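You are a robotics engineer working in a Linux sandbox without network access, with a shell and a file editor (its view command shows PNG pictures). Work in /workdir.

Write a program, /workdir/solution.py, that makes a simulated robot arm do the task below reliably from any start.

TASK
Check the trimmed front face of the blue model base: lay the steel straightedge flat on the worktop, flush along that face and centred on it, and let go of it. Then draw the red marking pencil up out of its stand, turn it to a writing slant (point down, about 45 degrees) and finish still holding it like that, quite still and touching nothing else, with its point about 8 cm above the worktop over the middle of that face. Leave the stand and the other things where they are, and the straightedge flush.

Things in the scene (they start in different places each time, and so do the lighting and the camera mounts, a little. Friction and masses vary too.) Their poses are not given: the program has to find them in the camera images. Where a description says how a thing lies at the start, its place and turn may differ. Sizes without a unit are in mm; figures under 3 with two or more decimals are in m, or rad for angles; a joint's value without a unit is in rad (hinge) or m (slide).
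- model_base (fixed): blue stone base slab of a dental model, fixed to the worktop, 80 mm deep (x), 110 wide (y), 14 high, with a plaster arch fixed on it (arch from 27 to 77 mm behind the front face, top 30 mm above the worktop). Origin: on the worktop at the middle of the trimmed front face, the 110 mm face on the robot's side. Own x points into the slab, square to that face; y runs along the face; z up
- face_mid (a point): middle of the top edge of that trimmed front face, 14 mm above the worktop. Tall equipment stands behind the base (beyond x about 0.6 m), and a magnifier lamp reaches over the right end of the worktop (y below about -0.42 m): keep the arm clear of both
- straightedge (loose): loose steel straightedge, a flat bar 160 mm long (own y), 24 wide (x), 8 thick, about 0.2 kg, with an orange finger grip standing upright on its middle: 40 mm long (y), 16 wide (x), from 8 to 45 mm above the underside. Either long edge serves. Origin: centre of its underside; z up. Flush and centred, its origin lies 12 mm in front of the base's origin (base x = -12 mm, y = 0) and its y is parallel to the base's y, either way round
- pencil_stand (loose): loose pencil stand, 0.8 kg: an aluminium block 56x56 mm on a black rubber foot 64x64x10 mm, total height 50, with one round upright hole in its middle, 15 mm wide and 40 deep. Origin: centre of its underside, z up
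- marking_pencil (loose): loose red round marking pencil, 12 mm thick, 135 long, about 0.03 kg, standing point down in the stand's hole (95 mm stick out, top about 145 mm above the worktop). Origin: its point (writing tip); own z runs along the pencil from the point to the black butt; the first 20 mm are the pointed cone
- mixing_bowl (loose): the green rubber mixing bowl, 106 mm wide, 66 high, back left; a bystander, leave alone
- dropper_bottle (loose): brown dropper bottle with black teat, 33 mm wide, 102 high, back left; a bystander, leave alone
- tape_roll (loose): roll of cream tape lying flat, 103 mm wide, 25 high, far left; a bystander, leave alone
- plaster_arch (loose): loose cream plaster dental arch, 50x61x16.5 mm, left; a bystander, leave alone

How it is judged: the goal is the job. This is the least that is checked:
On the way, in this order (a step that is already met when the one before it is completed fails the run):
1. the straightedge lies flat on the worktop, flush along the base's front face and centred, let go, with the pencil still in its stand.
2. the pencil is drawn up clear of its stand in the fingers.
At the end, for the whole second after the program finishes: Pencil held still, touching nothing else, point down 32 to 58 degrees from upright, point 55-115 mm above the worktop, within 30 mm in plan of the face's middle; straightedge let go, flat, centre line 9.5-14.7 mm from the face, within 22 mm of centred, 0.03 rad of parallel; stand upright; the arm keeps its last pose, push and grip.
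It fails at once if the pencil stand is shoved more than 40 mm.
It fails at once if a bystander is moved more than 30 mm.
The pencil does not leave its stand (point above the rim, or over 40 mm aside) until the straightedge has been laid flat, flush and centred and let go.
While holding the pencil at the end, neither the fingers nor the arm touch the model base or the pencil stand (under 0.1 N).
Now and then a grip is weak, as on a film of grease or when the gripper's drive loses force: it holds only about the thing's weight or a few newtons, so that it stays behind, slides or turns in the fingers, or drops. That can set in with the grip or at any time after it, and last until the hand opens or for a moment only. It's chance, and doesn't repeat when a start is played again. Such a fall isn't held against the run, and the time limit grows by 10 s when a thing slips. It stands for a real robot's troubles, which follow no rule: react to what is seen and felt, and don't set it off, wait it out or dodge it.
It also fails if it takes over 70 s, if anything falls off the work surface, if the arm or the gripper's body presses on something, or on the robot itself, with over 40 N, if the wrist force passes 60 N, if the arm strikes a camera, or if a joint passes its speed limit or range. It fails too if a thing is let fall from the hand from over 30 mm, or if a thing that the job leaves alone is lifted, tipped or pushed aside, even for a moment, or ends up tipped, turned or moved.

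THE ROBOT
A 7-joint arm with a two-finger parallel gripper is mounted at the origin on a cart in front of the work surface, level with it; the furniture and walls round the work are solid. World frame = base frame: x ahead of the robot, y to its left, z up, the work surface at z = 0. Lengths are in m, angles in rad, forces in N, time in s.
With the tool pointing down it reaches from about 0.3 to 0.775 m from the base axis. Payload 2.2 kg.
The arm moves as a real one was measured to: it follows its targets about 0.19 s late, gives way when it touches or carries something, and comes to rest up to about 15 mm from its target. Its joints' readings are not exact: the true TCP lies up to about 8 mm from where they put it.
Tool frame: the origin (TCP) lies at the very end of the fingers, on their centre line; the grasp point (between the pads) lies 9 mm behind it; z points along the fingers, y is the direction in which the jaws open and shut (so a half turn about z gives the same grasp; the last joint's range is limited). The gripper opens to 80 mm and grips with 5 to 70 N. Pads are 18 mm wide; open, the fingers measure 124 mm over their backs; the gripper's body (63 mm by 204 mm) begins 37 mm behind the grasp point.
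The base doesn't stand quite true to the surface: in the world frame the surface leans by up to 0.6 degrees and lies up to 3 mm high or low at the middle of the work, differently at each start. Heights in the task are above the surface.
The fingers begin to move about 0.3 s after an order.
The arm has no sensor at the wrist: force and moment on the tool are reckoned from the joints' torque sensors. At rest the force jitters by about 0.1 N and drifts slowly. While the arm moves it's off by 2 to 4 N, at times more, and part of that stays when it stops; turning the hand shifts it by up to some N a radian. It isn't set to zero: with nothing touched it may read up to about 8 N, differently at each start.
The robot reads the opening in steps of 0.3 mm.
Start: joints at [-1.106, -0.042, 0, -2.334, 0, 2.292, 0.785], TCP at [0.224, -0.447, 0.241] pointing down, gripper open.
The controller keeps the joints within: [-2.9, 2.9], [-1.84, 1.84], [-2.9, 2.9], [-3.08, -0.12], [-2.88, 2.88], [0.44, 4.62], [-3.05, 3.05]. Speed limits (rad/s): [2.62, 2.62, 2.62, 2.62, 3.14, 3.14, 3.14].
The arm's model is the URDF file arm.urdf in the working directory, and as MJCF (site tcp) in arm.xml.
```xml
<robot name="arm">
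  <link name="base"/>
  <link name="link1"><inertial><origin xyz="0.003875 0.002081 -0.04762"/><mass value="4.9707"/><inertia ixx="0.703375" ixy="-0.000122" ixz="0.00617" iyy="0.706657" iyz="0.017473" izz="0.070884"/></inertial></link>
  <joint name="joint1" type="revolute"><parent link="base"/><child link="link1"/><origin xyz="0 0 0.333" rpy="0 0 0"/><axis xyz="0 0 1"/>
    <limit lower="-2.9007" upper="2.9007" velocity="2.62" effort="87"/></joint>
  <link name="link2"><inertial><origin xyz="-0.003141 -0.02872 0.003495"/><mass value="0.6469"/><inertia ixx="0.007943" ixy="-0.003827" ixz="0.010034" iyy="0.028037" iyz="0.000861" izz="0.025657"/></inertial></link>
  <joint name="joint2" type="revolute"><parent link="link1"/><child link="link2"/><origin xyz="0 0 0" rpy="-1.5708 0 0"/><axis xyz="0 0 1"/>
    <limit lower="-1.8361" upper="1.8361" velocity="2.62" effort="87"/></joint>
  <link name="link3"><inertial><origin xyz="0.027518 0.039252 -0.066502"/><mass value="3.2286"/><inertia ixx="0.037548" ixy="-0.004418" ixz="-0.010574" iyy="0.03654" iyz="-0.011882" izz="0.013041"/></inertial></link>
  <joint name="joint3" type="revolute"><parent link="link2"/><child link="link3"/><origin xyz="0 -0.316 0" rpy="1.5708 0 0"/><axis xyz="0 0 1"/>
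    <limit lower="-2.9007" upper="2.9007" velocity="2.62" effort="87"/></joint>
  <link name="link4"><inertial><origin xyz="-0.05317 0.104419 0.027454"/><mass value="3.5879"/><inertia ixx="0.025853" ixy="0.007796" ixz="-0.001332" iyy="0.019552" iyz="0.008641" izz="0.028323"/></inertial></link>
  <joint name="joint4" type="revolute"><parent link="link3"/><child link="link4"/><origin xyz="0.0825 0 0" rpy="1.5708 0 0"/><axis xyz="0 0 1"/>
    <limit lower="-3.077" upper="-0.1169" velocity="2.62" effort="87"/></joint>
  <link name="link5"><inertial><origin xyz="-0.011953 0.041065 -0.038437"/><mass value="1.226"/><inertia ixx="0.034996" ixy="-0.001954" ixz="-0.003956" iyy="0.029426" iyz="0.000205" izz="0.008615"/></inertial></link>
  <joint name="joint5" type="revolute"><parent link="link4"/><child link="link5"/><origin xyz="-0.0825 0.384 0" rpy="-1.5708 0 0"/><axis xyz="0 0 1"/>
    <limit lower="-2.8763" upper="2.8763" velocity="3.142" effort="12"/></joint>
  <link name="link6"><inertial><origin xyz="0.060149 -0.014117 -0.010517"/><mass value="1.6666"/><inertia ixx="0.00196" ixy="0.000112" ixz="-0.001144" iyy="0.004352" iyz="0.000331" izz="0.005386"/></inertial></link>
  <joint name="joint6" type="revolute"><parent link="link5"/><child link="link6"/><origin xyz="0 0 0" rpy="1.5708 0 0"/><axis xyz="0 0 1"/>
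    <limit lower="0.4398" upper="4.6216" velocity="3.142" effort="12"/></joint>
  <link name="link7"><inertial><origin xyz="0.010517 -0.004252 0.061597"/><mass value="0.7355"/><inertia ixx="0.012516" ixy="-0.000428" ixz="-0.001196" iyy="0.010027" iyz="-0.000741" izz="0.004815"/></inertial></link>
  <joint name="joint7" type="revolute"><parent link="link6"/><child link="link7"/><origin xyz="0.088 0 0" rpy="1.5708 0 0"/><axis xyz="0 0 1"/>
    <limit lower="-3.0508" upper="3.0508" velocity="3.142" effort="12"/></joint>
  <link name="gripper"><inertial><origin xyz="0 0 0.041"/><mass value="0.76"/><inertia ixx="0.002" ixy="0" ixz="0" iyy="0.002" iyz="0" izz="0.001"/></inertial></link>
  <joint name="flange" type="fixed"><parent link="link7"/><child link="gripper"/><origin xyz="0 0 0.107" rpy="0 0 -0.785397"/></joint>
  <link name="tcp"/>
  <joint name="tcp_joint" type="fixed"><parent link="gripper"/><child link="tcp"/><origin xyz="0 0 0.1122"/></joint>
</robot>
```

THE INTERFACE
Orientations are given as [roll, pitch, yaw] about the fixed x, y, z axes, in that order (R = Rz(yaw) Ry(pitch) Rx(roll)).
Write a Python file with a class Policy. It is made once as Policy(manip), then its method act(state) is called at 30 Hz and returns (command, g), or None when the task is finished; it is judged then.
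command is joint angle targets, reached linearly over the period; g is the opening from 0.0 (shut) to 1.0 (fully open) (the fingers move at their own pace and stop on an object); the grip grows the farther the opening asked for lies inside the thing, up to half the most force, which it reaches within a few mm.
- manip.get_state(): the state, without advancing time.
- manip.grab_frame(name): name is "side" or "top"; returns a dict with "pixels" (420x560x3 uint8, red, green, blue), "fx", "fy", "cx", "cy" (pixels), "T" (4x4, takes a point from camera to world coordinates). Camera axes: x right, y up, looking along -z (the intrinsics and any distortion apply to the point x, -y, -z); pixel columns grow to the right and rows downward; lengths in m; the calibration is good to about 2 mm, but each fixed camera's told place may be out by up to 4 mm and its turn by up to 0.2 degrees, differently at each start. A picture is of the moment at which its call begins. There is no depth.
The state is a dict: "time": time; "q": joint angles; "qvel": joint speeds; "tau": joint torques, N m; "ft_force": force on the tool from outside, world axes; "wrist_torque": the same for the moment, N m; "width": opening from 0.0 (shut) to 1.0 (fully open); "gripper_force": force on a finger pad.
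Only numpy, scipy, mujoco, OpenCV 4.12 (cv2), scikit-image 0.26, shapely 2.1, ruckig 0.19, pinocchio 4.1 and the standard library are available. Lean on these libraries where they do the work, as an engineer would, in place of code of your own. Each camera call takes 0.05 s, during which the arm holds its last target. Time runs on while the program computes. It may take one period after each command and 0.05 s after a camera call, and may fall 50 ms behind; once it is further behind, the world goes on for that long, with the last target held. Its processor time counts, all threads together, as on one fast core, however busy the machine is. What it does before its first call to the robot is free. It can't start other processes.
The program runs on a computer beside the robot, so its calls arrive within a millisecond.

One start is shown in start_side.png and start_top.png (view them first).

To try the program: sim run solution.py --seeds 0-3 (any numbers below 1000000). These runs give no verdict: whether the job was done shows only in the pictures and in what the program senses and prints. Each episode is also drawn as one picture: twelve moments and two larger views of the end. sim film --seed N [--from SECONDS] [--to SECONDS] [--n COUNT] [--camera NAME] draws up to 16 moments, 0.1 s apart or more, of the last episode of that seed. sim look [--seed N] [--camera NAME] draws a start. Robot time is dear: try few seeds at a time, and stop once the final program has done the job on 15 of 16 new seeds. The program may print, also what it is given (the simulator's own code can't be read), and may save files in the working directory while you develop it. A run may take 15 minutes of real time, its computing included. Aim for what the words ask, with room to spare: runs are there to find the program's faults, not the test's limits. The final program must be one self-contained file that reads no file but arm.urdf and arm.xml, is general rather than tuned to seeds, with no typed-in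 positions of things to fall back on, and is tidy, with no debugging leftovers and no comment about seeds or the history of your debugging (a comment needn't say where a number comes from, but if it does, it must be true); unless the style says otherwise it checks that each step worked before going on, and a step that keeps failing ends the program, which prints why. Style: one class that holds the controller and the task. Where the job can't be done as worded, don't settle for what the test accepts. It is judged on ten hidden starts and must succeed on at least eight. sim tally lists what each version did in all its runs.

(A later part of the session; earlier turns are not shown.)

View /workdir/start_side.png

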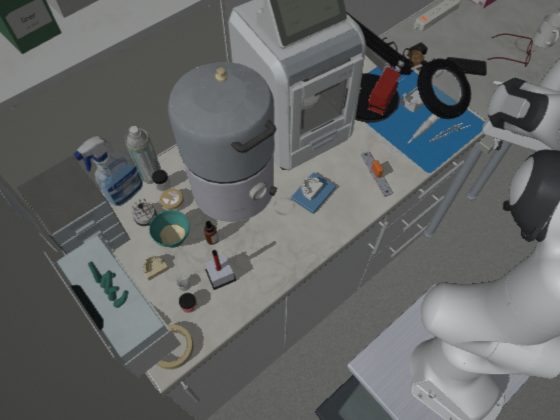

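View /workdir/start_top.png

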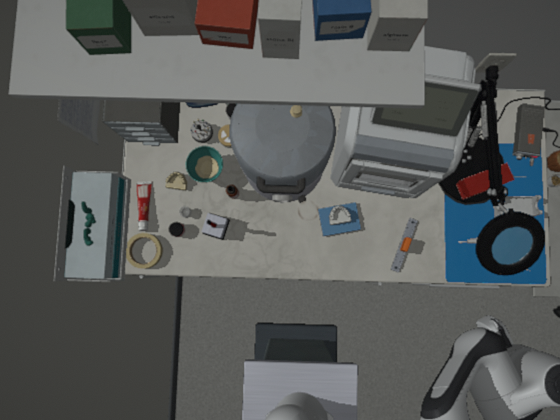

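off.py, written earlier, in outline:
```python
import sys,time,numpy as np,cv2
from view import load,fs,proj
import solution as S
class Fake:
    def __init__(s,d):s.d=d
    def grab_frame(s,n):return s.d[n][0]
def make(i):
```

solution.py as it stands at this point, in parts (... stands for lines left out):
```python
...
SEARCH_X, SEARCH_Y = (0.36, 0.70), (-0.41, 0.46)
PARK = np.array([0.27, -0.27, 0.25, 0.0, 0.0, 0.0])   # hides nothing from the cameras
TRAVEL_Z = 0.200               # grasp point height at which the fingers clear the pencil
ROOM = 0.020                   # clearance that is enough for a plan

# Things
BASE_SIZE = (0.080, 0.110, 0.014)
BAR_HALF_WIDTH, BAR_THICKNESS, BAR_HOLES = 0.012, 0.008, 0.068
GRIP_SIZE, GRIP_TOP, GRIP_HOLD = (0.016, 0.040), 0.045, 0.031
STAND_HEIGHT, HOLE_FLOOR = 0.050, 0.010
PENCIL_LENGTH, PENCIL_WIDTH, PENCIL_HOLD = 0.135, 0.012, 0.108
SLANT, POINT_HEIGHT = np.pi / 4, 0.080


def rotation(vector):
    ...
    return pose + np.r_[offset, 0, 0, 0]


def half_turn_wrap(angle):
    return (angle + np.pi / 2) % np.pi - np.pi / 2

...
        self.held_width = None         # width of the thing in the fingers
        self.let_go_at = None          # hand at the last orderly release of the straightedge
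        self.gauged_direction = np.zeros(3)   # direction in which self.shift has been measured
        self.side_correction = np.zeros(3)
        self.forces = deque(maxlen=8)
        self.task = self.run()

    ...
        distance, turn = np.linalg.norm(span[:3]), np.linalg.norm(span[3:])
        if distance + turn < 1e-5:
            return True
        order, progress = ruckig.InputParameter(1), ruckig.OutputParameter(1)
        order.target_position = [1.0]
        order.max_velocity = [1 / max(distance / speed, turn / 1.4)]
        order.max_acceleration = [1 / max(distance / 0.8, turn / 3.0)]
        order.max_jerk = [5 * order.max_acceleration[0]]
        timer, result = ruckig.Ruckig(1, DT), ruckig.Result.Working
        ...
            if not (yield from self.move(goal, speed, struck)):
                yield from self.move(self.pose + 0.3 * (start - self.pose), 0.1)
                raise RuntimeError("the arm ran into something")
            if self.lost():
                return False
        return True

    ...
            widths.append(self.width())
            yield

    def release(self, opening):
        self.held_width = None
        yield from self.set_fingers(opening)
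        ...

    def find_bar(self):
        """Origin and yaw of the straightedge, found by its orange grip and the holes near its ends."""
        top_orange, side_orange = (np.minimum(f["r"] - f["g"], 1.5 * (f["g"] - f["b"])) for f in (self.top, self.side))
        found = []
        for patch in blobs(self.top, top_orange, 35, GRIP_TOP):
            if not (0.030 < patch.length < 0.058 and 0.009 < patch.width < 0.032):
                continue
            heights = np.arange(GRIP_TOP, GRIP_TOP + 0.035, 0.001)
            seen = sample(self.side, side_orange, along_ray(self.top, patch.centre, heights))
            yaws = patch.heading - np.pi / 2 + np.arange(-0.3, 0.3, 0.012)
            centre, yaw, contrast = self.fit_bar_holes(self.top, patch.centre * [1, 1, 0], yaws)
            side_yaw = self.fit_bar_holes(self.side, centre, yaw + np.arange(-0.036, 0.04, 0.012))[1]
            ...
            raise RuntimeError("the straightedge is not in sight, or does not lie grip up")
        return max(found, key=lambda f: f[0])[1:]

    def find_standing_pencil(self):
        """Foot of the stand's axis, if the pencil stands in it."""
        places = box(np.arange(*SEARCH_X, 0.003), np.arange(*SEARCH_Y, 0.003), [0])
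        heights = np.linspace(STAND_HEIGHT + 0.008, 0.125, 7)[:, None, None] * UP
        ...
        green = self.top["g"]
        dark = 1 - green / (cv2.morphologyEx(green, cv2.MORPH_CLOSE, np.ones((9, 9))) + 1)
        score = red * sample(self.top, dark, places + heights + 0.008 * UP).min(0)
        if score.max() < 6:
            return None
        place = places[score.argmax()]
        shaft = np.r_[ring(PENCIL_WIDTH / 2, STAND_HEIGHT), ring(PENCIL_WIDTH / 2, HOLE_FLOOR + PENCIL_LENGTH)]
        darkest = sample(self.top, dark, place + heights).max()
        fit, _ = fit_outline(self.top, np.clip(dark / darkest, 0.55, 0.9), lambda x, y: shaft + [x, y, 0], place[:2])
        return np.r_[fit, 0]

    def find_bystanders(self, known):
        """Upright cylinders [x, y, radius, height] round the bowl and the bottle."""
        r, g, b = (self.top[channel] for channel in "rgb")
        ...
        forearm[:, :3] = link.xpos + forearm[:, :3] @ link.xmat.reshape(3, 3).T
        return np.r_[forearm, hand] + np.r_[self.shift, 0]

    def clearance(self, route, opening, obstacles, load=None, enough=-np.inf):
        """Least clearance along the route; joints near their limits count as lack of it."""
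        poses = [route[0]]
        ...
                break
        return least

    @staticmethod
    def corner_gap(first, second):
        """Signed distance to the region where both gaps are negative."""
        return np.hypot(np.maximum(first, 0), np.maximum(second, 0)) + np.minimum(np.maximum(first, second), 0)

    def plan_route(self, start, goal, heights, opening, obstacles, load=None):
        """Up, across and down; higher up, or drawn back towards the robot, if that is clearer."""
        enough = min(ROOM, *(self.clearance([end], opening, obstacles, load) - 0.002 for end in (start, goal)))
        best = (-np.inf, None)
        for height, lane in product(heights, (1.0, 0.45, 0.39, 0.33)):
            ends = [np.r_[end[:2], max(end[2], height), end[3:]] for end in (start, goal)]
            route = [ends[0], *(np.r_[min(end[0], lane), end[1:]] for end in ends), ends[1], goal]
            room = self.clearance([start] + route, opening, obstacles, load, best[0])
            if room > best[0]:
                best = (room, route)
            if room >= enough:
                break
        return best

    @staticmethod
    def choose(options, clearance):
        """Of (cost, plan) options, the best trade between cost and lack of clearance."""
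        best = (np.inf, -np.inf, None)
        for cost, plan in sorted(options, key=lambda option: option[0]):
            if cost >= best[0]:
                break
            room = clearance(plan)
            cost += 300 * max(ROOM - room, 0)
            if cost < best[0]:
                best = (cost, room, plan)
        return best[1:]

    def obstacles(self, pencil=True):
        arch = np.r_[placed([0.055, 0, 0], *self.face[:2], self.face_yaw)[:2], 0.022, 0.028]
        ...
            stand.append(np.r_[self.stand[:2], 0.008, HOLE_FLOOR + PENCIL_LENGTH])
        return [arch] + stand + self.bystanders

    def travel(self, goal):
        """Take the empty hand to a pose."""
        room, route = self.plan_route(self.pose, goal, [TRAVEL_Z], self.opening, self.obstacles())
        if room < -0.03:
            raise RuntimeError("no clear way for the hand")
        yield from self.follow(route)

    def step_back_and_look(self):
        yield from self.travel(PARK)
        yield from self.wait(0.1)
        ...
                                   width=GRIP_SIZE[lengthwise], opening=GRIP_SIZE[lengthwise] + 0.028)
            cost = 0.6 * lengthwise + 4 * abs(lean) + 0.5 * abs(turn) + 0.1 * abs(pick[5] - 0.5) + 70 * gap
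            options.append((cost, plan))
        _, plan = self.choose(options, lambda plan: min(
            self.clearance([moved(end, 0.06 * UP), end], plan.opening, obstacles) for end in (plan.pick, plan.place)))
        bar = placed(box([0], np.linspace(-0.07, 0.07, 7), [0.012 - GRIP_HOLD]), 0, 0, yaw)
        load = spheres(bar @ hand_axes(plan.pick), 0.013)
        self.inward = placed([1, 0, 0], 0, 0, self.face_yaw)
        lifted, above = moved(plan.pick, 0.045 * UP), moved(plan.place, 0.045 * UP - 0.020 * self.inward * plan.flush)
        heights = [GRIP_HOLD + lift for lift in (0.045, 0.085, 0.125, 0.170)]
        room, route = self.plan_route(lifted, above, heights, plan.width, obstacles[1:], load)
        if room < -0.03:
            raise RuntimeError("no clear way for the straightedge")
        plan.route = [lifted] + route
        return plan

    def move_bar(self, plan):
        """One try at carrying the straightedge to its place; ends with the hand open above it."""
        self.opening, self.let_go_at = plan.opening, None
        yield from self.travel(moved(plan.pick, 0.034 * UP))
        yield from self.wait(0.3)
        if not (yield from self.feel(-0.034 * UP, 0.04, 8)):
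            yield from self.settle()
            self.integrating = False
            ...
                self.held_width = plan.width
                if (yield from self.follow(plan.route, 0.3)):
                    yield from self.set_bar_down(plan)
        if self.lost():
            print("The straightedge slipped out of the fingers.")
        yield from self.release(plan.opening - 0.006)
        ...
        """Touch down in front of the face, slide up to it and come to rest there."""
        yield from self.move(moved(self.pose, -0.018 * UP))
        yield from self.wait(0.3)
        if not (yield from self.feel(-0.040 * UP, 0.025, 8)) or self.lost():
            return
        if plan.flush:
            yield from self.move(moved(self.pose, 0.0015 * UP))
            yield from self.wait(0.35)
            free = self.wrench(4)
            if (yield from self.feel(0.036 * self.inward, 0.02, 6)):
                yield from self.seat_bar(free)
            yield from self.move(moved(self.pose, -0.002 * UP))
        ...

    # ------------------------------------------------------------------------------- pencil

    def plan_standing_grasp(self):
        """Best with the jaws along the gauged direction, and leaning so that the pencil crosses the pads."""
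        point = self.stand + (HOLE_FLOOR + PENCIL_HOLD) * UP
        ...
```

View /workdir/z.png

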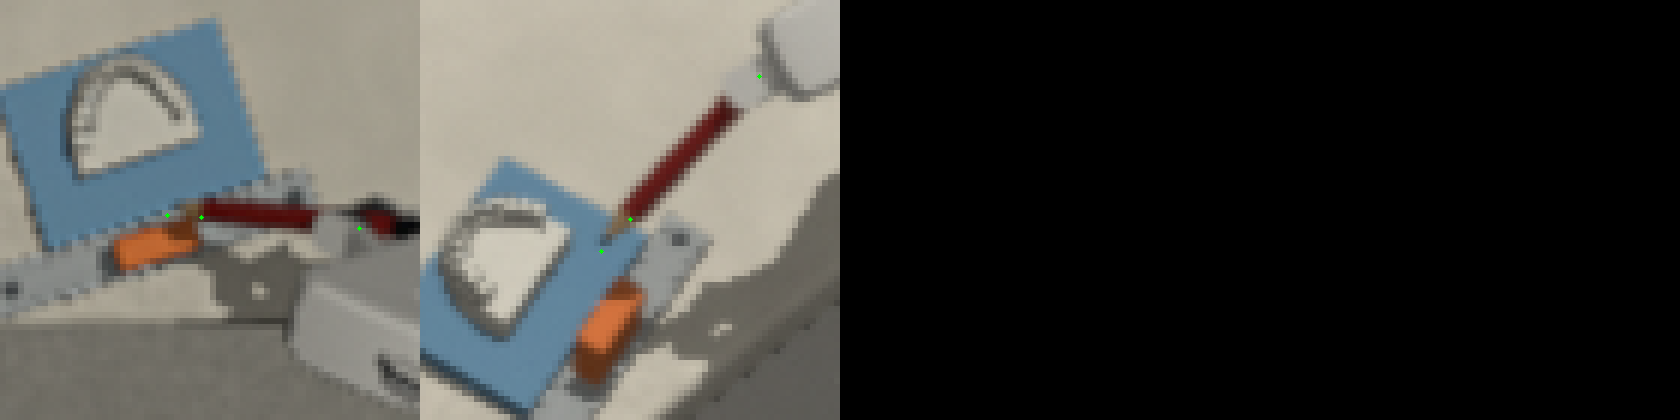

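```bash
cd /workdir; cat > ed.py <<'E'
s=open('solution.py').read()
def rep(a,b):
    global s
    assert s.count(a)==1,(s.count(a),a); s=s.replace(a,b)
def cut(a,b,new=''):
    global s
    i=s.index(a);j=s.index(b,i) if b else len(s);s=s[:i]+new+s[j:]
def save(): open('solution.py','w').write(s)
E
python3 - <<'E'
import ed
from ed import rep,cut,save
rep('''        order, progress = ruckig.InputParameter(1), ruckig.OutputParameter(1)
''','''        joints = [self.reference[-1]]
        for pose in waypoints([start, goal])[1:]:
            joints.append(self.inverse(pose, joints[-1]))
            if joints[-1] is None:
                raise RuntimeError("a pose is out of reach")
        swing = abs(np.diff(joints, axis=0)).max() * (len(joints) - 1)
        order, progress = ruckig.InputParameter(1), ruckig.OutputParameter(1)
''')
rep("max(distance / speed, turn / 1.4)","max(distance / speed, turn / 1.4, swing / 1.5)")
rep("max(distance / 0.8, turn / 3.0)","max(distance / 0.8, turn / 3.0, swing / 4.0)")
rep('''def half_turn_wrap''','''def waypoints(route):
    """Closely spaced poses along a route of straight lines."""
    poses = [route[0]]
    for start, end in zip(route, route[1:]):
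        steps = int(np.ceil(np.linalg.norm((end - start) * [1, 1, 1, 0.2, 0.2, 0.12]) / 0.035))
        poses += list(np.linspace(start, end, steps + 1)[1:])
    return poses


def half_turn_wrap''')
cut('    def clearance(self','    @staticmethod\n    def corner_gap','''    def clearance(self, route, opening, obstacles, load=None, give_up=-np.inf):
        """Least clearance along the route.  Nearness to a joint limit or a singularity counts as lack of it."""
        cylinders = np.array(obstacles)
        limits = self.model.jnt_range
        least, q = np.inf, self.reference[-1] if route[0] is self.pose else None
        for pose in waypoints(route):
            q = self.inverse(pose, q)
            if q is None:
                return -1.0
            x, y, z, radius = self.body(q, opening, load).T
            aside = np.hypot(x[:, None] - cylinders[:, 0], y[:, None] - cylinders[:, 1]) - cylinders[:, 2]
            gaps = [EQUIPMENT_X - x, self.corner_gap(HANDLE_X - x, HANDLE_Z - z),
                    self.corner_gap(LAMP_X - x, y - LAMP_Y), np.where(radius > 0.02, z, 1),
                    self.corner_gap(aside, z[:, None] - cylinders[:, 3]).min(1)]
            joint_room = min((q - limits[:, 0]).min(), (limits[:, 1] - q).min(), q[5] - 1)
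            agility = np.linalg.svd(self.jacobian(pose[:3]), compute_uv=False)[-1]
            least = min(least, (np.min(gaps, axis=0) - radius).min(), 0.4 * (joint_room - 0.1), 0.3 * (agility - 0.04))
            if least < give_up:
                break
        return least

''')
cut('    def plan_route','    @staticmethod\n    def choose','''    def plan_route(self, start, goal, heights, opening, obstacles, load=None):
        """Up, across and down; if it is clearer, higher, nearer the robot, or with the empty hand upright."""
        enough = min(ROOM, *(self.clearance([end], opening, obstacles, load) - 0.002 for end in (start, goal)))
        best = (-np.inf, None)
        tilts = [(1, 1), (0, 1), (1, 0), (0, 0)] if load is None else [(1, 1)]
        for height, lane, kept in product(heights, (np.inf, 0.45, 0.39, 0.33), tilts):
            ends = [np.r_[end[:2], max(end[2], height), share * end[3:5], end[5]]
                    for end, share in zip((start, goal), kept)]
            route = [ends[0], *(np.r_[min(end[0], lane), end[1:]] for end in ends), ends[1], goal]
            room = self.clearance([start] + route, opening, obstacles, load, best[0])
            if room > best[0]:
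                best = (room, route)
            if room >= enough:
                break
        if best[0] < -0.025:
            raise RuntimeError("there is no clear way for the arm")
        return best[1]

''')
rep('''            cost += 300 * max(ROOM - room, 0)
            if cost < best[0]:
                best = (cost, room, plan)
        return best[1:]
''','''            cost += 300 * max(ROOM - room, 0)
            if cost < best[0]:
                best = (cost, plan)
        return best[1]
''')
rep("best = (np.inf, -np.inf, None)","best = (np.inf, None)")
cut('    def travel','    def step_back','''    def travel(self, goal):
        """Take the empty hand to a pose."""
        yield from self.follow(self.plan_route(self.pose, goal, [TRAVEL_Z], self.opening, self.obstacles()))

''')
rep("_, plan = self.choose(","plan = self.choose(")
cut("        room, route = self.plan_route(lifted","        return plan\n",'''        plan.route = [lifted] + self.plan_route(lifted, above, heights, plan.width, obstacles[1:], load)
''')
rep("0.020 * self.inward * plan.flush","0.015 * self.inward * plan.flush")
rep("0.036 * self.inward","0.026 * self.inward")
rep("self.feel(-0.040 * UP, 0.025, 8)","self.feel(-0.046 * UP, 0.025, 8)")
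cut("        if not (yield from self.feel(-0.034","        if self.lost():\n            print",'''        if (yield from self.feel(-0.034 * UP, 0.04, 8)):
            yield from self.move(moved(self.pose, 0.004 * UP))
        yield from self.settle()
        if (yield from self.grip(plan.width)) and (yield from self.follow(plan.route, 0.3)):
            yield from self.set_bar_down(plan)
''')
rep('''    def release(self''','''    def grip(self, width):
        """Close on a thing, afresh if the grip feels weak.  Returns whether it is firmly held."""
        opening = self.opening
        for _ in range(2):
            self.integrating = False
            yield from self.set_fingers(0)
            self.integrating = True
            if abs(self.width() - width) > 0.003:
                return False
            if self.state["gripper_force"] > 15:
                self.held_width = width
                return True
            print("The grip is weak.")
            yield from self.set_fingers(opening)
        return False

    def release(self''')
rep('''            heights = np.arange(GRIP_TOP, GRIP_TOP + 0.035, 0.001)
            seen = sample(self.side, side_orange, along_ray(self.top, patch.centre, heights))
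''','')
rep('''        top_orange, side_orange = (np.minimum(f["r"] - f["g"], 1.5 * (f["g"] - f["b"])) for f in (self.top, self.side))
''','''        orange = np.minimum(self.top["r"] - self.top["g"], 1.5 * (self.top["g"] - self.top["b"]))
''')
rep("blobs(self.top, top_orange, 35","blobs(self.top, orange, 35")
rep('''    def find_standing_pencil(self):
        """Foot of the stand's axis, if the pencil stands in it."""''','''    def find_stand(self):
        """Foot of the stand's axis, found by the pencil upright in it."""''')
rep('''        if score.max() < 6:
            return None
''','''        if score.max() < 6:
            raise RuntimeError("the pencil is not in sight in its stand")
''')
rep('''    def find_bystanders''','''    def redness(self, points):
        """How surely each camera sees the pencil's red at the points, from 0 to 1."""
        return np.array([sample(frame, cv2.GaussianBlur(np.minimum(frame["red"] / 35, 1), (0, 0), 0.8), points)
                         for frame in (self.top, self.side)])

    def find_pencil_in_stand(self):
        """Axis of the pencil, which may lean in the hole; None if it is not there."""
        leans = np.arange(-0.15, 0.151, 0.015)
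        axes = box(leans, leans, [1])
        shaft = self.stand + PIVOT_Z * UP + np.linspace(0.02, 0.085, 10)[:, None, None] * axes
        top, side = self.redness(shaft).mean(1)
        best = np.argmax(top + side - np.linalg.norm(axes[:, :2], axis=1))
        return axes[best] / np.linalg.norm(axes[best]) if side[best] > 0.4 else None

    def find_fallen_pencil(self):
        """Point and axis of the pencil lying on the worktop or on something low; None if it is not seen."""
        radius = PENCIL_WIDTH / 2
        patches = [patch for patch in blobs(self.top, self.top["red"], 18, radius)
                   if 0.06 < patch.length < 0.125 and patch.width < 0.024]
        if not patches:
            return None
        patch = max(patches, key=lambda p: p.length)
        half = placed([patch.length / 2, 0, 0], 0, 0, patch.heading)
        ends = patch.centre + [-half, half]
        beyond = sample(self.top, self.top["g"], ends + 0.005 / np.linalg.norm(half) * np.array([-half, half]))
        if beyond[0] < beyond[1]:   # the black butt comes last
            ends = ends[::-1]
        heights = np.array(list(product(np.arange(radius, 0.065, 0.002), repeat=2)))
        first, last = (along_ray(self.top, end, z) for end, z in zip(ends, heights.T))
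        seen = self.redness(np.linspace(first, last, 12))[1].mean(0)
        best = np.argmax(seen - 2 * heights.sum(1))
        axis = (last[best] - first[best]) / np.linalg.norm(last[best] - first[best])
        return SimpleNamespace(point=(first[best] + last[best]) / 2 - PENCIL_MIDDLE * axis, axis=axis)

    def find_held_pencil(self):
        """The pencil in hand axes.  Between the pads it can only slide and turn; None if it is not seen."""
        self.look()
        grasp, axes = self.hand()
        turns, sides, jaws = box(np.arange(-1.3, 1.3, 0.02), np.arange(-0.012, 0.0121, 0.002), (-0.003, 0, 0.003)).T
        angles = np.arctan2(self.pencil.axis[0], self.pencil.axis[2]) + turns
        lines = np.c_[np.sin(angles), np.zeros_like(angles), np.cos(angles)]
        feet = sides[:, None] * np.cross([0, 1, 0], lines) + jaws[:, None] * [0, 1, 0]
        shaft = feet - np.linspace(0.015, 0.075, 16)[:, None, None] * lines
        seen = self.redness(grasp + shaft @ axes.T).mean(1)
        best = np.argmax(seen.sum(0) - 0.1 * abs(turns) - 3 * abs(sides) - 3 * abs(jaws))
        if seen[:, best].max() < 0.3:
            return None
        reach = np.arange(0.015, 0.140, 0.001)
        profile = self.redness(grasp + (feet[best] - reach[:, None] * lines[best]) @ axes.T).sum(0)
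        shoulder = reach[ndimage.gaussian_filter1d(profile, 5, order=1).argmin()]
        return SimpleNamespace(point=feet[best] - (shoulder + PENCIL_CONE) * lines[best], axis=lines[best])

    def find_bystanders''')
rep('''STAND_HEIGHT, HOLE_FLOOR = 0.050, 0.010
PENCIL_LENGTH, PENCIL_WIDTH, PENCIL_HOLD = 0.135, 0.012, 0.108
SLANT, POINT_HEIGHT = np.pi / 4, 0.080
''','''STAND_HEIGHT, HOLE_FLOOR, PIVOT_Z = 0.050, 0.010, 0.040   # the pencil rocks in its hole about PIVOT_Z
PENCIL_LENGTH, PENCIL_WIDTH = 0.135, 0.012
PENCIL_CONE, PENCIL_MIDDLE, PENCIL_HOLD = 0.020, 0.073, 0.108   # from the point: red starts, its middle, the grasp
SLANT, POINT_HEIGHT = np.pi / 4, 0.080
''')
cut('    def plan_standing_grasp',None,'''    def take_pencil_pose(self, point, axis):
        """Note, in hand axes, how a pencil with this point and axis lies once the pads have squared it."""
        grasp, axes = self.hand()
        axis = axis @ axes * [1, 0, 1]
        self.pencil = SimpleNamespace(point=(point - grasp) @ axes * [1, 0, 1], axis=axis / np.linalg.norm(axis))

    def pencil_spheres(self, first=0.005, last=PENCIL_LENGTH):
        return spheres(self.pencil.point + np.linspace(first, last, 8)[:, None] * self.pencil.axis, 0.007)

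    def plan_standing_grasp(self):
        """Best with the jaws along the gauged direction, and leaning so that the pencil crosses the pads."""
        point = self.stand + (HOLE_FLOOR + PENCIL_HOLD) * UP
        options = []
        for lean, yaw in product((0, -0.35, 0.35, -0.55, 0.55), np.arange(-1.6, 1.7, 0.2)):
            pose = np.r_[point, 0, lean, yaw]
            ungauged = abs(hand_axes(pose)[:, 0] @ self.gauged_direction)
            options.append((4 * abs(abs(lean) - 0.35) + 0.2 * (lean > 0) + 0.3 * abs(yaw) + ungauged, pose))
        return self.choose(options, lambda pose: self.clearance(
            [moved(pose, DRAW * UP), pose], PENCIL_OPENING, self.obstacles(pencil=False)))

    def pinch(self):
        """Close slowly and lightly, giving way sideways, so that the fingers cannot lever the stand over."""
        start, free, axes = self.pose, self.wrench(), self.hand()[1]
        given, settling = 0.0, 0.7
        while settling > 0:
            if self.opening > PENCIL_WIDTH - 0.002 and self.state["gripper_force"] < 2 and settling == 0.7:
                self.opening -= DT * np.interp(self.opening - PENCIL_WIDTH, (0, 0.002, 0.02), (0.002, 0.01, 0.03))
            else:
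                settling -= DT
            push = (free - self.wrench(3))[3:] @ axes[:, 0] / MOMENT_ORIGIN
            given = np.clip(given + DT * 0.002 * (push - np.clip(push, -0.4, 0.4)), -0.008, 0.008)
            self.pose = moved(start, given * axes[:, 1])
            yield

    def draw_pencil(self, axis):
        """One try at drawing the pencil out of its stand.  Returns whether it is in the fingers."""
        grasp = self.plan_standing_grasp()
        across = placed([1, 0, 0], 0, 0, grasp[5])
        grasp = moved(grasp, across * (axis @ across * (grasp[2] - PIVOT_Z) + (0, -0.006, 0.006)[self.misses % 3]))
        self.opening = PENCIL_OPENING
        yield from self.travel(moved(grasp, 0.048 * UP))
        yield from self.wait(0.3)
        if (yield from self.feel(-0.048 * UP, 0.045, 5)):
            yield from self.move(moved(self.pose, 0.004 * UP))
        yield from self.settle()
        yield from self.pinch()
        if abs(self.width() - PENCIL_WIDTH) > 0.0015:
            print("The fingers missed the pencil.")
            self.misses += 1
            return False
        if self.state["gripper_force"] < 2:
            print("The grip is weak.")
            return False
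        self.take_pencil_pose(self.stand + PIVOT_Z * UP - (PIVOT_Z - HOLE_FLOOR) * axis, axis)
        start = self.pose
        if (yield from self.feel(0.046 * UP, 0.035, 5.5)):
            print("The pencil binds in its hole.")
            yield from self.move(start, 0.03)
            return False
        self.opening, self.held_width = 0, PENCIL_WIDTH
        yield from self.move(moved(start, DRAW * UP), 0.1)
        yield from self.wait(0.1)
        return not self.lost()

    def pick_up_pencil(self, pencil):
        """One try at picking the fallen pencil up.  Returns whether it is in the fingers."""
        base = placed(box((0.012, 0.040, 0.068), np.linspace(-0.043, 0.043, 6), [0]), *self.face[:2], self.face_yaw)
        bar = placed(box([-BAR_HALF_WIDTH], np.linspace(-0.07, 0.07, 15), [0]), *self.face[:2], self.face_yaw)
        obstacles = (self.obstacles(pencil=False) + [np.r_[spot[:2], 0.014, BASE_SIZE[2]] for spot in base]
                     + [np.r_[spot[:2], BAR_HALF_WIDTH, BAR_THICKNESS] for spot in bar]
                     + [np.r_[spot[:2], 0.010, GRIP_TOP] for spot in bar[6:9]])
        heading = half_turn_wrap(np.arctan2(pencil.axis[1], pencil.axis[0]))
        options = [(30 * abs(hold - 0.085) + 3 * abs(lean) + 0.3 * abs(heading + turn),
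                    np.r_[pencil.point + hold * pencil.axis + 0.004 * UP, 0, lean, heading + turn])
                   for hold, lean, turn in product(np.arange(0.065, 0.125, 0.01), (0, -0.4, 0.4), (0, np.pi))]
        grasp = self.choose(options, lambda pose: self.clearance([moved(pose, 0.05 * UP), pose], 0.028, obstacles))
        self.opening = 0.030
        yield from self.travel(moved(grasp, 0.025 * UP))
        yield from self.wait(0.3)
        if (yield from self.feel(-0.034 * UP, 0.025, 4)):
            yield from self.move(moved(self.pose, 0.0015 * UP))
        yield from self.settle()
        if not (yield from self.grip(PENCIL_WIDTH)):
            return False
        self.take_pencil_pose(pencil.point, pencil.axis)
        yield from self.move(moved(self.pose, DRAW * UP), 0.15)
        return not self.lost()

    def hidden_share(self, frame, pose):
        """Share of the pencil's lower part that the arm would hide from a camera."""
        body = self.body(self.inverse(pose), PENCIL_WIDTH)
        marks = pose[:3] + self.pencil_spheres(0.01, 0.065)[:, :3] @ hand_axes(pose).T
        rays = frame["T"][:3, 3] - marks
        rays /= np.linalg.norm(rays, axis=1, keepdims=True)
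        misses = np.linalg.norm(np.cross(body[:, None, :3] - marks, rays), axis=2) - body[:, 3:]
        return np.mean(misses.min(0) < 0.005)

    def plan_writing_pose(self):
        """A clear pose that slants the pencil, best with it lying on a pad and in the cameras' view."""
        options = []
        for direction in np.arange(16) * np.pi / 8:
            tilts = np.arange(0, 1.0, 0.02)[:, None] * [np.cos(direction), np.sin(direction)]
            errors = [abs(np.arccos(hand_axes(np.r_[0, 0, 0, tilt, 0])[2] @ self.pencil.axis) - SLANT) for tilt in tilts]
            if min(errors) > 0.015:
                continue
            for yaw in self.pose[5] + 0.3 * np.arange(-11, 12):
                pose = np.r_[0, 0, 0, tilts[np.argmin(errors)], yaw]
                axes = hand_axes(pose)
                pose[:3] = self.face + POINT_HEIGHT * UP - axes @ self.pencil.point
                swing = abs(np.cross(axes @ self.pencil.axis, UP) @ axes[:, 1])
                options.append((1.5 * swing + 0.3 * abs(yaw - self.pose[5]), pose))
        if not options:
            raise RuntimeError("the pencil cannot be slanted as it lies in the fingers")

        def clearance(pose):
            room = self.clearance([pose], PENCIL_WIDTH, self.obstacles(pencil=False), self.pencil_spheres())
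            if room < -0.01:
                return room - 0.02
            hidden = [self.hidden_share(frame, pose) for frame in (self.top, self.side)]
            return min(room, ROOM) - 0.010 * min(hidden) - 0.003 * max(hidden)

        return self.choose(options, clearance)

    def carry_pencil(self, goal):
        heights = (0, 0.16, 0.20, 0.24)
        return (yield from self.follow(self.plan_route(
            self.pose, goal, heights, PENCIL_WIDTH, self.obstacles(pencil=False), self.pencil_spheres()), 0.25))

    def present_pencil(self):
        """Slant the pencil over the face.  Returns whether it is seen to stay there."""
        for _ in range(3):
            if not (yield from self.carry_pencil(self.plan_writing_pose())):
                return False
            yield from self.settle(0.002, 0.5)
            self.integrating = False
            first = self.find_held_pencil()
            yield from self.wait(0.4)
            second = self.find_held_pencil()
            if self.lost():
                return False
            if first is None or second is None:
                raise RuntimeError("the pencil is felt in the fingers, but its slant cannot be seen")
            self.pencil = second
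            grasp, axes = self.hand()
            error = grasp + axes @ second.point - self.face - POINT_HEIGHT * UP
            slant = np.arccos(axes[2] @ second.axis)
            creep = np.linalg.norm(second.point - first.point)
            print(f"Pencil: slant {np.degrees(slant):.0f} deg, point off by {np.round(error * 1e3)} mm, "
                  f"creep {creep * 1e3:.1f} mm")
            if creep < 0.004 and np.linalg.norm(error) < 0.014 and abs(slant - SLANT) < 0.11:
                return True
            self.integrating = True
            if creep >= 0.004:
                break
        yield from self.put_pencil_back()
        return False

    def put_pencil_back(self):
        """Stand a pencil that will not stay put in its hole again, for a fresh grip."""
        print("The pencil moves in the fingers.")
        lean = -np.arctan2(self.pencil.axis[0], -self.pencil.axis[2])
        if abs(lean) > 0.9:
            raise RuntimeError("the pencil slips and cannot be stood upright")
        options = []
        for yaw in np.arange(-2.0, 3.1, 0.2):
            pose = np.r_[0, 0, 0, 0, lean, yaw]
            pose[:3] = self.stand + (STAND_HEIGHT + 0.020) * UP - hand_axes(pose) @ self.pencil.point
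            options.append((0.3 * abs(yaw - self.pose[5]), pose))
        above = self.choose(options, lambda pose: self.clearance(
            [pose, moved(pose, -0.055 * UP)], PENCIL_OPENING, self.obstacles(pencil=False)))
        if (yield from self.carry_pencil(above)):
            yield from self.wait(0.3)
            yield from self.feel(-0.055 * UP, 0.04, 4)

    def fetch_pencil(self):
        """Take the pencil from its stand, or from where it has fallen once it lies still."""
        axis = self.find_pencil_in_stand()
        if axis is not None:
            return (yield from self.draw_pencil(axis))
        before = None
        for _ in range(10):
            pencil = self.find_fallen_pencil()
            if pencil is not None and before is not None and np.linalg.norm(pencil.point - before.point) < 0.003:
                return (yield from self.pick_up_pencil(pencil))
            before = pencil
            yield from self.wait(0.4)
            self.look()
        raise RuntimeError("the pencil is neither in its stand nor lying still in sight")

    # --------------------------------------------------------------------------------- task

    def survey(self):
        self.look()
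        self.face, self.face_yaw = self.find_base()
        self.inward = placed([1, 0, 0], 0, 0, self.face_yaw)
        self.correct_shift(0.4 * self.side_correction)   # the truth lies between the two cameras
        self.stand = self.find_stand()
        self.bystanders = self.find_bystanders([self.stand, self.find_bar()[0]])

    def run(self):
        point, axes = self.hand()
        self.restart_reference(np.r_[point, 0, 0, np.arctan2(axes[1, 0], axes[0, 0])])
        self.survey()
        for _ in range(4):
            yield from self.lay_bar()
            if (yield from self.fetch_pencil()) and (yield from self.present_pencil()):
                return
            if self.lost():
                print("The pencil slipped out of the fingers.")
            yield from self.release(PENCIL_OPENING)
            yield from self.step_back_and_look()
        raise RuntimeError("the pencil could not be held")
''')
rep("        self.inward = placed([1, 0, 0], 0, 0, self.face_yaw)\n        lifted","        lifted")
rep("ROOM = 0.020 ","PENCIL_OPENING = 0.040\nDRAW = 0.085                   # lift that clears the stand even if the pencil has slid in the fingers\nROOM = 0.020 ")
rep("        self.side_correction = np.zeros(3)\n","        self.misses = 0                # pinches that closed beside the pencil\n        self.side_correction = np.zeros(3)\n")
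save()
E
cat > kin.py <<'E'
# kinematic dry run of the planner on random layouts, against a measured model of the fixed equipment
import sys,time,numpy as np,solution as S
from off import make
rng=np.random.default_rng(int(sys.argv[1]));UP=S.UP
def real(b):
    x,y,z,r=b.T;cg=S.Policy.corner_gap
    d=[np.hypot(x-.72,y-.06)-.12,np.linalg.norm(b[:,:3]-[.61,.064,.12],axis=1)-.018,np.linalg.norm(b[:,:3]-[.61,.009,.057],axis=1)-.012,
       np.sqrt((x-.59)**2+(z-.345)**2+(y-np.clip(y,.018,.105))**2)-.008,cg(.656+(np.clip(y,-.33,-.09)+.093)*.13-x,abs(y+.21)-.125),cg(np.hypot(x-.49,y+.512)-.095,.14-z)]
    return (np.min(d,0)-r).min()
class K(S.Policy):
    def go(s,route,load=None):
        for pose in S.waypoints([s.pose]+route)[1:]:
            q=s.inverse(pose,s.reference[-1]);s.jump=max(s.jump,abs(q-s.reference[-1]).max());s.reference.append(q);s.pose=pose
            s.real=min(s.real,real(s.body(q,s.opening,load)));s.lim=min(s.lim,(q-s.model.jnt_range[:,0]).min(),(s.model.jnt_range[:,1]-q).min())
            s.obs=min(s.obs,s.gap(q,load))
    def gap(s,q,load):
        x,y,z,r=s.body(q,s.opening,load).T;c=np.array(s.ob)
        return (s.corner_gap(np.hypot(x[:,None]-c[:,0],y[:,None]-c[:,1])-c[:,2],z[:,None]-c[:,3]).min(1)-r).min()
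    def tr(s,g):s.go(s.plan_route(s.pose,g,[S.TRAVEL_Z],s.opening,s.obstacles()))
b=make(0);b.survey();import shapely
from shapely.geometry import Polygon,Point
def poly(pts,*p):return Polygon(S.placed(pts,*p)[:,:2]).convex_hull
n=0;bad=0;R=[]
while n<int(sys.argv[2]):
    f=np.r_[rng.uniform(.415,.53),rng.uniform(-.19,.06),0];fy=rng.uniform(-.33,.33);c=np.r_[rng.uniform(.405,.555),rng.uniform(-.34,.3),0];cy=rng.uniform(-1.57,1.57);st=np.r_[rng.uniform(.425,.56),rng.uniform(-.335,.34),0]
    B=poly(S.box((0,.08),(-.055,.055),[0]),*f[:2],fy)|poly(S.box((-.05,0),(-.08,.08),[0]),*f[:2],fy);C=poly(S.box((-.012,.012),(-.08,.08),[0]),*c[:2],cy);T=Point(st[:2]).buffer(.04)
    if min(B.distance(C),B.distance(T),C.distance(T))<.03 or C.bounds[0]<.39 or C.bounds[2]>.595 or C.bounds[1]<-.4:continue
    n+=1;p=K(None);p.top,p.side=b.top,b.side;p.state=b.state;p.restart_reference(np.r_[.224,-.447,.25,0,0,-1.106]);p.face,p.face_yaw,p.stand,p.bystanders=f,fy,st,[];p.inward=S.placed([1,0,0],0,0,fy)
    p.real=p.lim=p.obs=1;p.jump=0;t=time.process_time();info='';p.ob=p.obstacles()[1:]
    try:
        for k in range(3):
            pl=p.plan_bar(c,cy);p.opening=pl.opening;p.tr(S.moved(pl.pick,.034*UP));p.go([pl.pick]+pl.route+[pl.place,S.moved(pl.place,.045*UP)]);p.tr(S.PARK)
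            info+='[w%.3f lean %.2f h %.2f]'%(pl.width,pl.pick[4],pl.route[2][2])
            if pl.flush:break
            c,cy=pl.place[:3]*[1,1,0],fy
        else: raise RuntimeError('staging loop')
        r1=p.real;p.gauged_direction=S.hand_axes(pl.place)[:,1]
        g=p.plan_standing_grasp();p.opening=.04;p.tr(S.moved(g,.048*UP));p.ob=p.obstacles(False);p.go([g,S.moved(g,.085*UP)]);ax=S.hand_axes(g)
        p.pencil=S.SimpleNamespace(point=-.108*UP@ax,axis=UP@ax);p.opening=.012;e=p.plan_writing_pose();p.go(p.plan_route(p.pose,e,(0,.16,.2,.24),.012,p.obstacles(False),p.pencil_spheres()),p.pencil_spheres())
        h=[float(p.hidden_share(fr,e)) for fr in(p.top,p.side)];info+=' pen %s end %s hid %s r1 %.3f'%(g[4:],e[3:],h,r1)
        flag=p.real<.008 or p.obs<.008 or p.lim<.08 or p.jump>.4 or min(h)>.3 or k
    except RuntimeError as x: info+=str(x);flag=True;bad+=1
    R.append(time.process_time()-t)
    if flag:print(n,f[:2].round(2),round(fy,2),c[:2].round(2),round(cy,2),st[:2].round(2),'real %.3f obs %.3f lim %.2f jump %.2f'%(p.real,p.obs,p.lim,p.jump),info)
print('bad',bad,'cpu',np.mean(R),max(R))
E
OMP_NUM_THREADS=1 python3 kin.py 0 200
```

```text
2 [ 0.5  -0.15] -0.07 [0.54 0.02] 0.25 [0.45 0.02] real 0.033 obs -0.001 lim 0.22 jump 0.39 [w0.040 lean -0.30 h 0.16] pen [-0.35 -0.8 ] end [ 0.7945 -0.3291 -0.8   ] hid [0.0, 0.0] r1 0.033
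4 [ 0.51 -0.06] 0.3 [ 0.44 -0.08] 0.3 [ 0.53 -0.25] real 0.038 obs 0.019 lim 0.34 jump 0.21 [w0.016 lean 0.00 h 0.08][w0.040 lean 0.00 h 0.08] pen [-0.35  0.2 ] end [ 0.7945 -0.3291 -0.1   ] hid [0.0, 0.0] r1 0.038
9 [0.45 0.05] -0.26 [ 0.52 -0.33] -0.83 [ 0.54 -0.1 ] real 0.024 obs 0.019 lim 0.24 jump 0.82 [w0.040 lean 0.55 h 0.08] pen [-0.35 -0.2 ] end [ 0.7945 -0.3291 -0.2   ] hid [0.125, 0.0] r1 0.037
13 [0.43 0.01] -0.1 [0.51 0.29] 0.63 [ 0.55 -0.33] real 0.004 obs 0.019 lim 0.30 jump 0.21 [w0.040 lean 0.00 h 0.08] pen [-0.55 -0.4 ] end [ 0.7945 -0.3291 -0.4   ] hid [0.125, 0.0] r1 0.063
18 [ 0.48 -0.04] 0.21 [ 0.49 -0.21] 1.48 [0.46 0.15] real 0.043 obs 0.019 lim 0.11 jump 0.51 [w0.016 lean 0.00 h 0.08] pen [-0.35 -1.2 ] end [ 0.7945 -0.3291 -0.9   ] hid [0.125, 0.0] r1 0.043
20 [ 0.46 -0.1 ] 0.29 [0.5  0.04] 1.4 [0.48 0.13] real 0.032 obs -0.002 lim 0.15 jump 0.36 [w0.016 lean 0.00 h 0.08] pen [-0.35 -1.  ] end [ 0.7945 -0.3291 -0.7   ] hid [0.0, 0.0] r1 0.032
24 [ 0.49 -0.07] 0.1 [ 0.5  -0.31] -0.27 [0.52 0.27] real 0.006 obs 0.019 lim 0.22 jump 0.35 [w0.040 lean -0.55 h 0.08] pen [-0.35 -0.  ] end [ 0.7945 -0.3291 -0.    ] hid [0.0, 0.0] r1 0.006
25 [ 0.43 -0.12] 0.32 [0.51 0.12] 1.5 [0.45 0.27] real 0.025 obs 0.019 lim 0.15 jump 0.22 [w0.016 lean 0.00 h 0.08]there is no clear way for the arm
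26 [0.46 0.04] -0.14 [ 0.52 -0.15] -0.25 [0.45 0.26] real 0.076 obs 0.019 lim 0.15 jump 0.72 [w0.040 lean -0.55 h 0.08] pen [-0.35 -0.2 ] end [ 0.7945 -0.3291 -0.2   ] hid [0.125, 0.0] r1 0.076
32 [ 0.5 -0.1] 0.06 [0.49 0.18] 0.52 [0.54 0.04] real 0.034 obs 0.019 lim 0.32 jump 0.44 [w0.040 lean 0.00 h 0.08] pen [-0.35 -0.  ] end [ 0.7945 -0.3291 -0.    ] hid [0.0, 0.0] r1 0.043
33 [ 0.52 -0.05] 0.18 [0.5  0.23] -1.25 [0.52 0.14] real 0.040 obs 0.019 lim 0.27 jump 0.56 [w0.040 lean 0.30 h 0.12] pen [-0.35  0.2 ] end [ 0.7945 -0.3291 -0.1   ] hid [0.0, 0.0] r1 0.040
38 [0.48 0.06] -0.19 [ 0.47 -0.31] 0.97 [0.5  0.29] real 0.037 obs 0.019 lim 0.20 jump 0.42 [w0.040 lean 0.00 h 0.08] pen [-0.35 -0.2 ] end [ 0.7945 -0.3291  0.1   ] hid [0.125, 0.0] r1 0.037
42 [ 0.48 -0.1 ] 0.17 [ 0.53 -0.27] -0.31 [0.47 0.1 ] real 0.047 obs 0.019 lim 0.22 jump 0.63 [w0.040 lean -0.55 h 0.08] pen [-0.35 -0.6 ] end [ 0.7945 -0.3291 -0.6   ] hid [0.0, 0.0] r1 0.047
44 [0.47 0.03] 0.28 [ 0.53 -0.26] -0.68 [0.55 0.3 ] real 0.042 obs 0.019 lim 0.24 jump 0.77 [w0.040 lean -0.55 h 0.08] pen [-0.35  0.2 ] end [ 0.7945 -0.3291  0.2   ] hid [0.0, 0.0] r1 0.056
51 [0.43 0.  ] -0.04 [ 0.53 -0.33] 0.79 [0.48 0.32] real 0.001 obs 0.019 lim 0.19 jump 0.22 [w0.016 lean 0.00 h 0.08] pen [-0.35  1.  ] end [ 0.7945 -0.3291  0.4   ] hid [0.0, 0.0] r1 0.001
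56 [ 0.49 -0.03] 0.25 [ 0.5  -0.25] -0.97 [0.47 0.23] real 0.065 obs 0.019 lim -0.04 jump 1.17 [w0.040 lean -0.55 h 0.08] pen [-0.35 -0.2 ] end [ 0.7945 -0.3291 -0.2   ] hid [0.0, 0.0] r1 0.065
57 [ 0.45 -0.01] -0.24 [ 0.51 -0.26] 0.29 [0.56 0.3 ] real 0.054 obs 0.019 lim 0.21 jump 0.47 [w0.040 lean 0.00 h 0.08] pen [-0.55 -0.2 ] end [ 0.7945 -0.3291 -0.2   ] hid [0.125, 0.0] r1 0.054
58 [0.5  0.01] -0.17 [ 0.48 -0.14] -1.26 [0.54 0.17] real 0.048 obs 0.019 lim 0.27 jump 0.48 [w0.040 lean 0.00 h 0.08] pen [-0.35 -0.2 ] end [ 0.7945 -0.3291  0.1   ] hid [0.0, 0.0] r1 0.049
59 [ 0.5  -0.13] 0.21 [0.54 0.24] 0.52 [ 0.49 -0.3 ] real 0.019 obs 0.019 lim 0.20 jump 0.47 [w0.040 lean -0.55 h 0.08] pen [-0.35 -0.  ] end [ 0.7945 -0.3291 -0.3   ] hid [0.0, 0.0] r1 0.033
65 [0.43 0.04] -0.28 [ 0.5  -0.32] -0.37 [ 0.55 -0.09] real 0.028 obs 0.006 lim 0.29 jump 0.37 [w0.016 lean 0.00 h 0.08] pen [-0.35 -0.  ] end [ 0.7945 -0.3291 -0.    ] hid [0.125, 0.0] r1 0.028
70 [ 0.5  -0.16] -0.06 [0.53 0.27] -0.81 [ 0.46 -0.33] real 0.043 obs 0.019 lim 0.18 jump 1.19 [w0.040 lean 0.55 h 0.08] pen [-0.35 -1.  ] end [ 0.7945 -0.3291 -0.7   ] hid [0.0, 0.0] r1 0.043
71 [ 0.45 -0.16] -0.04 [0.55 0.04] -0.18 [0.43 0.  ] real 0.022 obs 0.007 lim 0.36 jump 0.24 [w0.040 lean -0.30 h 0.12] pen [ 0.35 -0.  ] end [ 0.7945  0.3291 -0.9   ] hid [0.0, 0.0] r1 0.022
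88 [ 0.46 -0.17] -0.12 [0.52 0.  ] 0.88 [0.45 0.18] real 0.036 obs 0.019 lim 0.17 jump 1.00 [w0.040 lean -0.55 h 0.08] pen [-0.35 -0.4 ] end [ 0.7945 -0.3291 -0.4   ] hid [0.0, 0.0] r1 0.036
92 [0.5  0.02] -0.32 [ 0.5  -0.31] 0.24 [0.46 0.19] real 0.006 obs 0.019 lim 0.18 jump 0.33 [w0.040 lean 0.00 h 0.08] pen [-0.35 -0.4 ] end [ 0.7945 -0.3291 -0.4   ] hid [0.125, 0.0] r1 0.006
94 [ 0.51 -0.08] 0.16 [ 0.51 -0.32] 0.7 [0.46 0.1 ] real 0.005 obs 0.019 lim 0.20 jump 0.33 [w0.040 lean 0.00 h 0.08] pen [-0.35 -0.6 ] end [ 0.7945 -0.3291 -0.6   ] hid [0.0, 0.0] r1 0.005
104 [ 0.49 -0.01] 0.14 [0.45 0.27] -0.04 [0.52 0.14] real 0.052 obs 0.019 lim 0.25 jump 0.44 [w0.040 lean 0.00 h 0.08] pen [-0.35  0.2 ] end [ 0.7945 -0.3291  0.2   ] hid [0.0, 0.0] r1 0.059
106 [ 0.48 -0.17] 0.27 [0.52 0.12] -0.99 [0.49 0.23] real -0.001 obs 0.006 lim 0.11 jump 0.30 [w0.016 lean 0.00 h 0.08] pen [-0.35 -1.  ] end [ 0.7945 -0.3291 -1.    ] hid [0.0, 0.0] r1 -0.001
107 [0.5  0.04] -0.17 [ 0.52 -0.29] -0.15 [0.51 0.21] real 0.023 obs 0.019 lim 0.23 jump 0.42 [w0.040 lean -0.30 h 0.08] pen [-0.35 -0.2 ] end [ 0.7945 -0.3291  0.1   ] hid [0.125, 0.0] r1 0.023
109 [ 0.47 -0.14] -0.32 [0.52 0.18] 1.01 [0.55 0.29] real 0.010 obs 0.005 lim 0.25 jump 0.26 [w0.016 lean 0.00 h 0.08] pen [-0.35  0.2 ] end [ 0.7945 -0.3291 -0.4   ] hid [0.0, 0.0] r1 0.010
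110 [ 0.43 -0.18] 0.33 [ 0.51 -0.32] -1.49 [0.43 0.22] real -0.005 obs 0.019 lim 0.12 jump 0.33 [w0.016 lean 0.00 h 0.08] pen [-0.35 -1.  ] end [ 0.7945 -0.3291 -1.    ] hid [0.0, 0.0] r1 -0.005
112 [ 0.45 -0.16] -0.15 [0.47 0.18] -0.83 [ 0.47 -0.32] real 0.049 obs 0.019 lim 0.32 jump 0.54 [w0.040 lean 0.00 h 0.08] pen [-0.35 -0.8 ] end [ 0.7945 -0.3291 -0.8   ] hid [0.0, 0.0] r1 0.073
114 [0.42 0.01] 0.27 [0.52 0.14] 0.82 [0.55 0.34] real -0.000 obs 0.019 lim 0.20 jump 0.28 [w0.040 lean -0.30 h 0.08] pen [-0.35 -0.  ] end [ 0.7945 -0.3291 -0.    ] hid [0.0, 0.0] r1 -0.000
116 [ 0.52 -0.07] -0.1 [ 0.45 -0.06] -0.1 [0.53 0.3 ] real 0.047 obs 0.019 lim 0.23 jump 0.34 [w0.016 lean 0.00 h 0.08][w0.040 lean 0.00 h 0.08] pen [-0.35 -0.  ] end [ 0.7945 -0.3291 -0.    ] hid [0.0, 0.0] r1 0.047
117 [ 0.42 -0.16] -0.32 [0.53 0.29] -0.73 [ 0.49 -0.31] real 0.034 obs 0.019 lim 0.08 jump 0.88 [w0.040 lean -0.55 h 0.20] pen [-0.35 -0.6 ] end [ 0.7945 -0.3291 -0.6   ] hid [0.0, 0.0] r1 0.093
119 [0.46 0.03] 0.14 [ 0.45 -0.3 ] -0.41 [0.52 0.21] real 0.030 obs 0.019 lim 0.24 jump 0.40 [w0.040 lean 0.00 h 0.08] pen [-0.35  0.2 ] end [ 0.7945 -0.3291  0.2   ] hid [0.0, 0.0] r1 0.030
124 [0.44 0.02] -0.07 [ 0.55 -0.27] 0.03 [0.55 0.22] real 0.046 obs 0.019 lim -0.08 jump 2.00 [w0.040 lean -0.55 h 0.08] pen [-0.35 -0.  ] end [ 0.7945 -0.3291 -0.    ] hid [0.0, 0.0] r1 0.046
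125 [0.52 0.06] 0.24 [0.46 0.04] 0.24 [0.52 0.27] real 0.021 obs 0.019 lim 0.23 jump 0.34 [w0.016 lean 0.00 h 0.08][w0.040 lean 0.00 h 0.08] pen [-0.35  0.2 ] end [ 0.7945 -0.3291 -0.1   ] hid [0.25, 0.0] r1 0.021
128 [ 0.47 -0.05] -0.18 [0.52 0.14] 0.82 [ 0.5  -0.28] real -0.002 obs 0.019 lim 0.31 jump 0.37 [w0.040 lean -0.30 h 0.08] pen [-0.35 -0.2 ] end [ 0.7945 -0.3291 -0.2   ] hid [0.0, 0.0] r1 -0.002
139 [0.44 0.04] 0.02 [ 0.51 -0.11] 1.46 [ 0.43 -0.3 ] real 0.058 obs 0.019 lim 0.13 jump 0.41 [w0.016 lean 0.00 h 0.08] pen [-0.35 -1.6 ] end [ 0.7945 -0.3291 -0.7   ] hid [0.125, 0.0] r1 0.058
144 [0.52 0.01] -0.2 [0.46 0.3 ] -0.99 [0.48 0.17] real 0.022 obs 0.019 lim 0.21 jump 0.45 [w0.040 lean 0.00 h 0.12] pen [-0.35 -0.4 ] end [ 0.7945 -0.3291 -0.1   ] hid [0.125, 0.0] r1 0.022
148 [ 0.51 -0.09] 0.03 [0.52 0.27] -0.42 [ 0.46 -0.32] real 0.057 obs 0.019 lim 0.25 jump 0.44 [w0.040 lean -0.30 h 0.08] pen [-0.35 -0.8 ] end [ 0.7945 -0.3291 -0.5   ] hid [0.0, 0.0] r1 0.069
154 [0.51 0.03] 0.33 [ 0.53 -0.27] 0.66 [0.49 0.32] real 0.030 obs 0.019 lim 0.18 jump 0.91 [w0.040 lean -0.55 h 0.08] pen [-0.35  0.2 ] end [ 0.7945 -0.3291 -0.1   ] hid [0.125, 0.0] r1 0.030
165 [ 0.48 -0.11] 0.28 [ 0.47 -0.32] 0.49 [ 0.56 -0.27] real 0.004 obs 0.019 lim 0.37 jump 0.16 [w0.040 lean 0.00 h 0.08] pen [-0.35 -0.  ] end [ 0.7945 -0.3291 -0.3   ] hid [0.0, 0.0] r1 0.004
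166 [0.48 0.06] -0.29 [ 0.55 -0.32] 0.35 [0.44 0.32] real -0.011 obs 0.019 lim 0.16 jump 0.30 [w0.040 lean -0.30 h 0.08] pen [-0.35 -0.2 ] end [ 0.7945 -0.3291  0.1   ] hid [0.125, 0.0] r1 -0.011
167 [0.42 0.05] 0.23 [ 0.51 -0.19] 1.03 [0.48 0.24] real 0.073 obs 0.019 lim 0.19 jump 0.21 [w0.016 lean 0.00 h 0.08]there is no clear way for the arm
171 [ 0.45 -0.09] 0.19 [ 0.48 -0.27] -0.71 [ 0.55 -0.33] real -0.002 obs 0.019 lim 0.37 jump 0.24 [w0.040 lean 0.00 h 0.08] pen [-0.55 -0.4 ] end [ 0.7945 -0.3291 -0.4   ] hid [0.0, 0.0] r1 0.062
173 [ 0.49 -0.1 ] 0.04 [0.55 0.25] -0.43 [0.48 0.06] real 0.063 obs 0.010 lim 0.12 jump 1.30 [w0.040 lean -0.55 h 0.16] pen [-0.35 -0.6 ] end [ 0.7945 -0.3291 -0.6   ] hid [0.0, 0.0] r1 0.084
184 [ 0.47 -0.07] 0.13 [ 0.55 -0.28] -0.28 [0.47 0.11] real 0.045 obs 0.019 lim 0.22 jump 0.64 [w0.040 lean -0.55 h 0.08] pen [-0.35 -0.6 ] end [ 0.7945 -0.3291 -0.6   ] hid [0.0, 0.0] r1 0.045
188 [ 0.45 -0.12] -0.28 [0.52 0.23] 0.82 [ 0.51 -0.28] real 0.039 obs 0.019 lim 0.18 jump 1.57 [w0.040 lean -0.55 h 0.08] pen [-0.35 -0.2 ] end [ 0.7945 -0.3291 -0.2   ] hid [0.0, 0.0] r1 0.041
192 [0.47 0.05] -0.18 [ 0.51 -0.23] -1.44 [0.53 0.24] real 0.034 obs 0.019 lim 0.25 jump 0.44 [w0.016 lean 0.00 h 0.08] pen [-0.35 -0.  ] end [ 0.7945 -0.3291 -0.    ] hid [0.125, 0.0] r1 0.034
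196 [ 0.53 -0.06] 0.09 [ 0.46 -0.06] 0.09 [0.49 0.33] real 0.050 obs 0.019 lim 0.18 jump 0.26 [w0.016 lean 0.00 h 0.08][w0.040 lean 0.00 h 0.08] pen [-0.35 -0.  ] end [ 0.7945 -0.3291 -0.    ] hid [0.0, 0.0] r1 0.050
197 [0.45 0.02] -0.11 [ 0.49 -0.28] -0.95 [ 0.51 -0.14] real 0.055 obs 0.019 lim 0.31 jump 0.47 [w0.040 lean 0.00 h 0.08] pen [-0.35 -0.2 ] end [ 0.7945 -0.3291  0.1   ] hid [0.0, 0.0] r1 0.055
198 [ 0.47 -0.18] -0.09 [0.54 0.3 ] 0.5 [0.48 0.05] real 0.042 obs 0.019 lim 0.13 jump 0.45 [w0.040 lean -0.55 h 0.08] pen [-0.35 -0.8 ] end [ 0.7945 -0.3291 -0.8   ] hid [0.0, 0.0] r1 0.072
200 [ 0.48 -0.13] 0.04 [0.45 0.16] -0.14 [ 0.5  -0.32] real 0.034 obs 0.019 lim 0.30 jump 0.45 [w0.040 lean 0.00 h 0.08] pen [-0.35 -0.8 ] end [ 0.7945 -0.3291 -0.8   ] hid [0.0, 0.0] r1 0.086
bad 2 cpu 0.23166944524499997 0.4476883980000004
```

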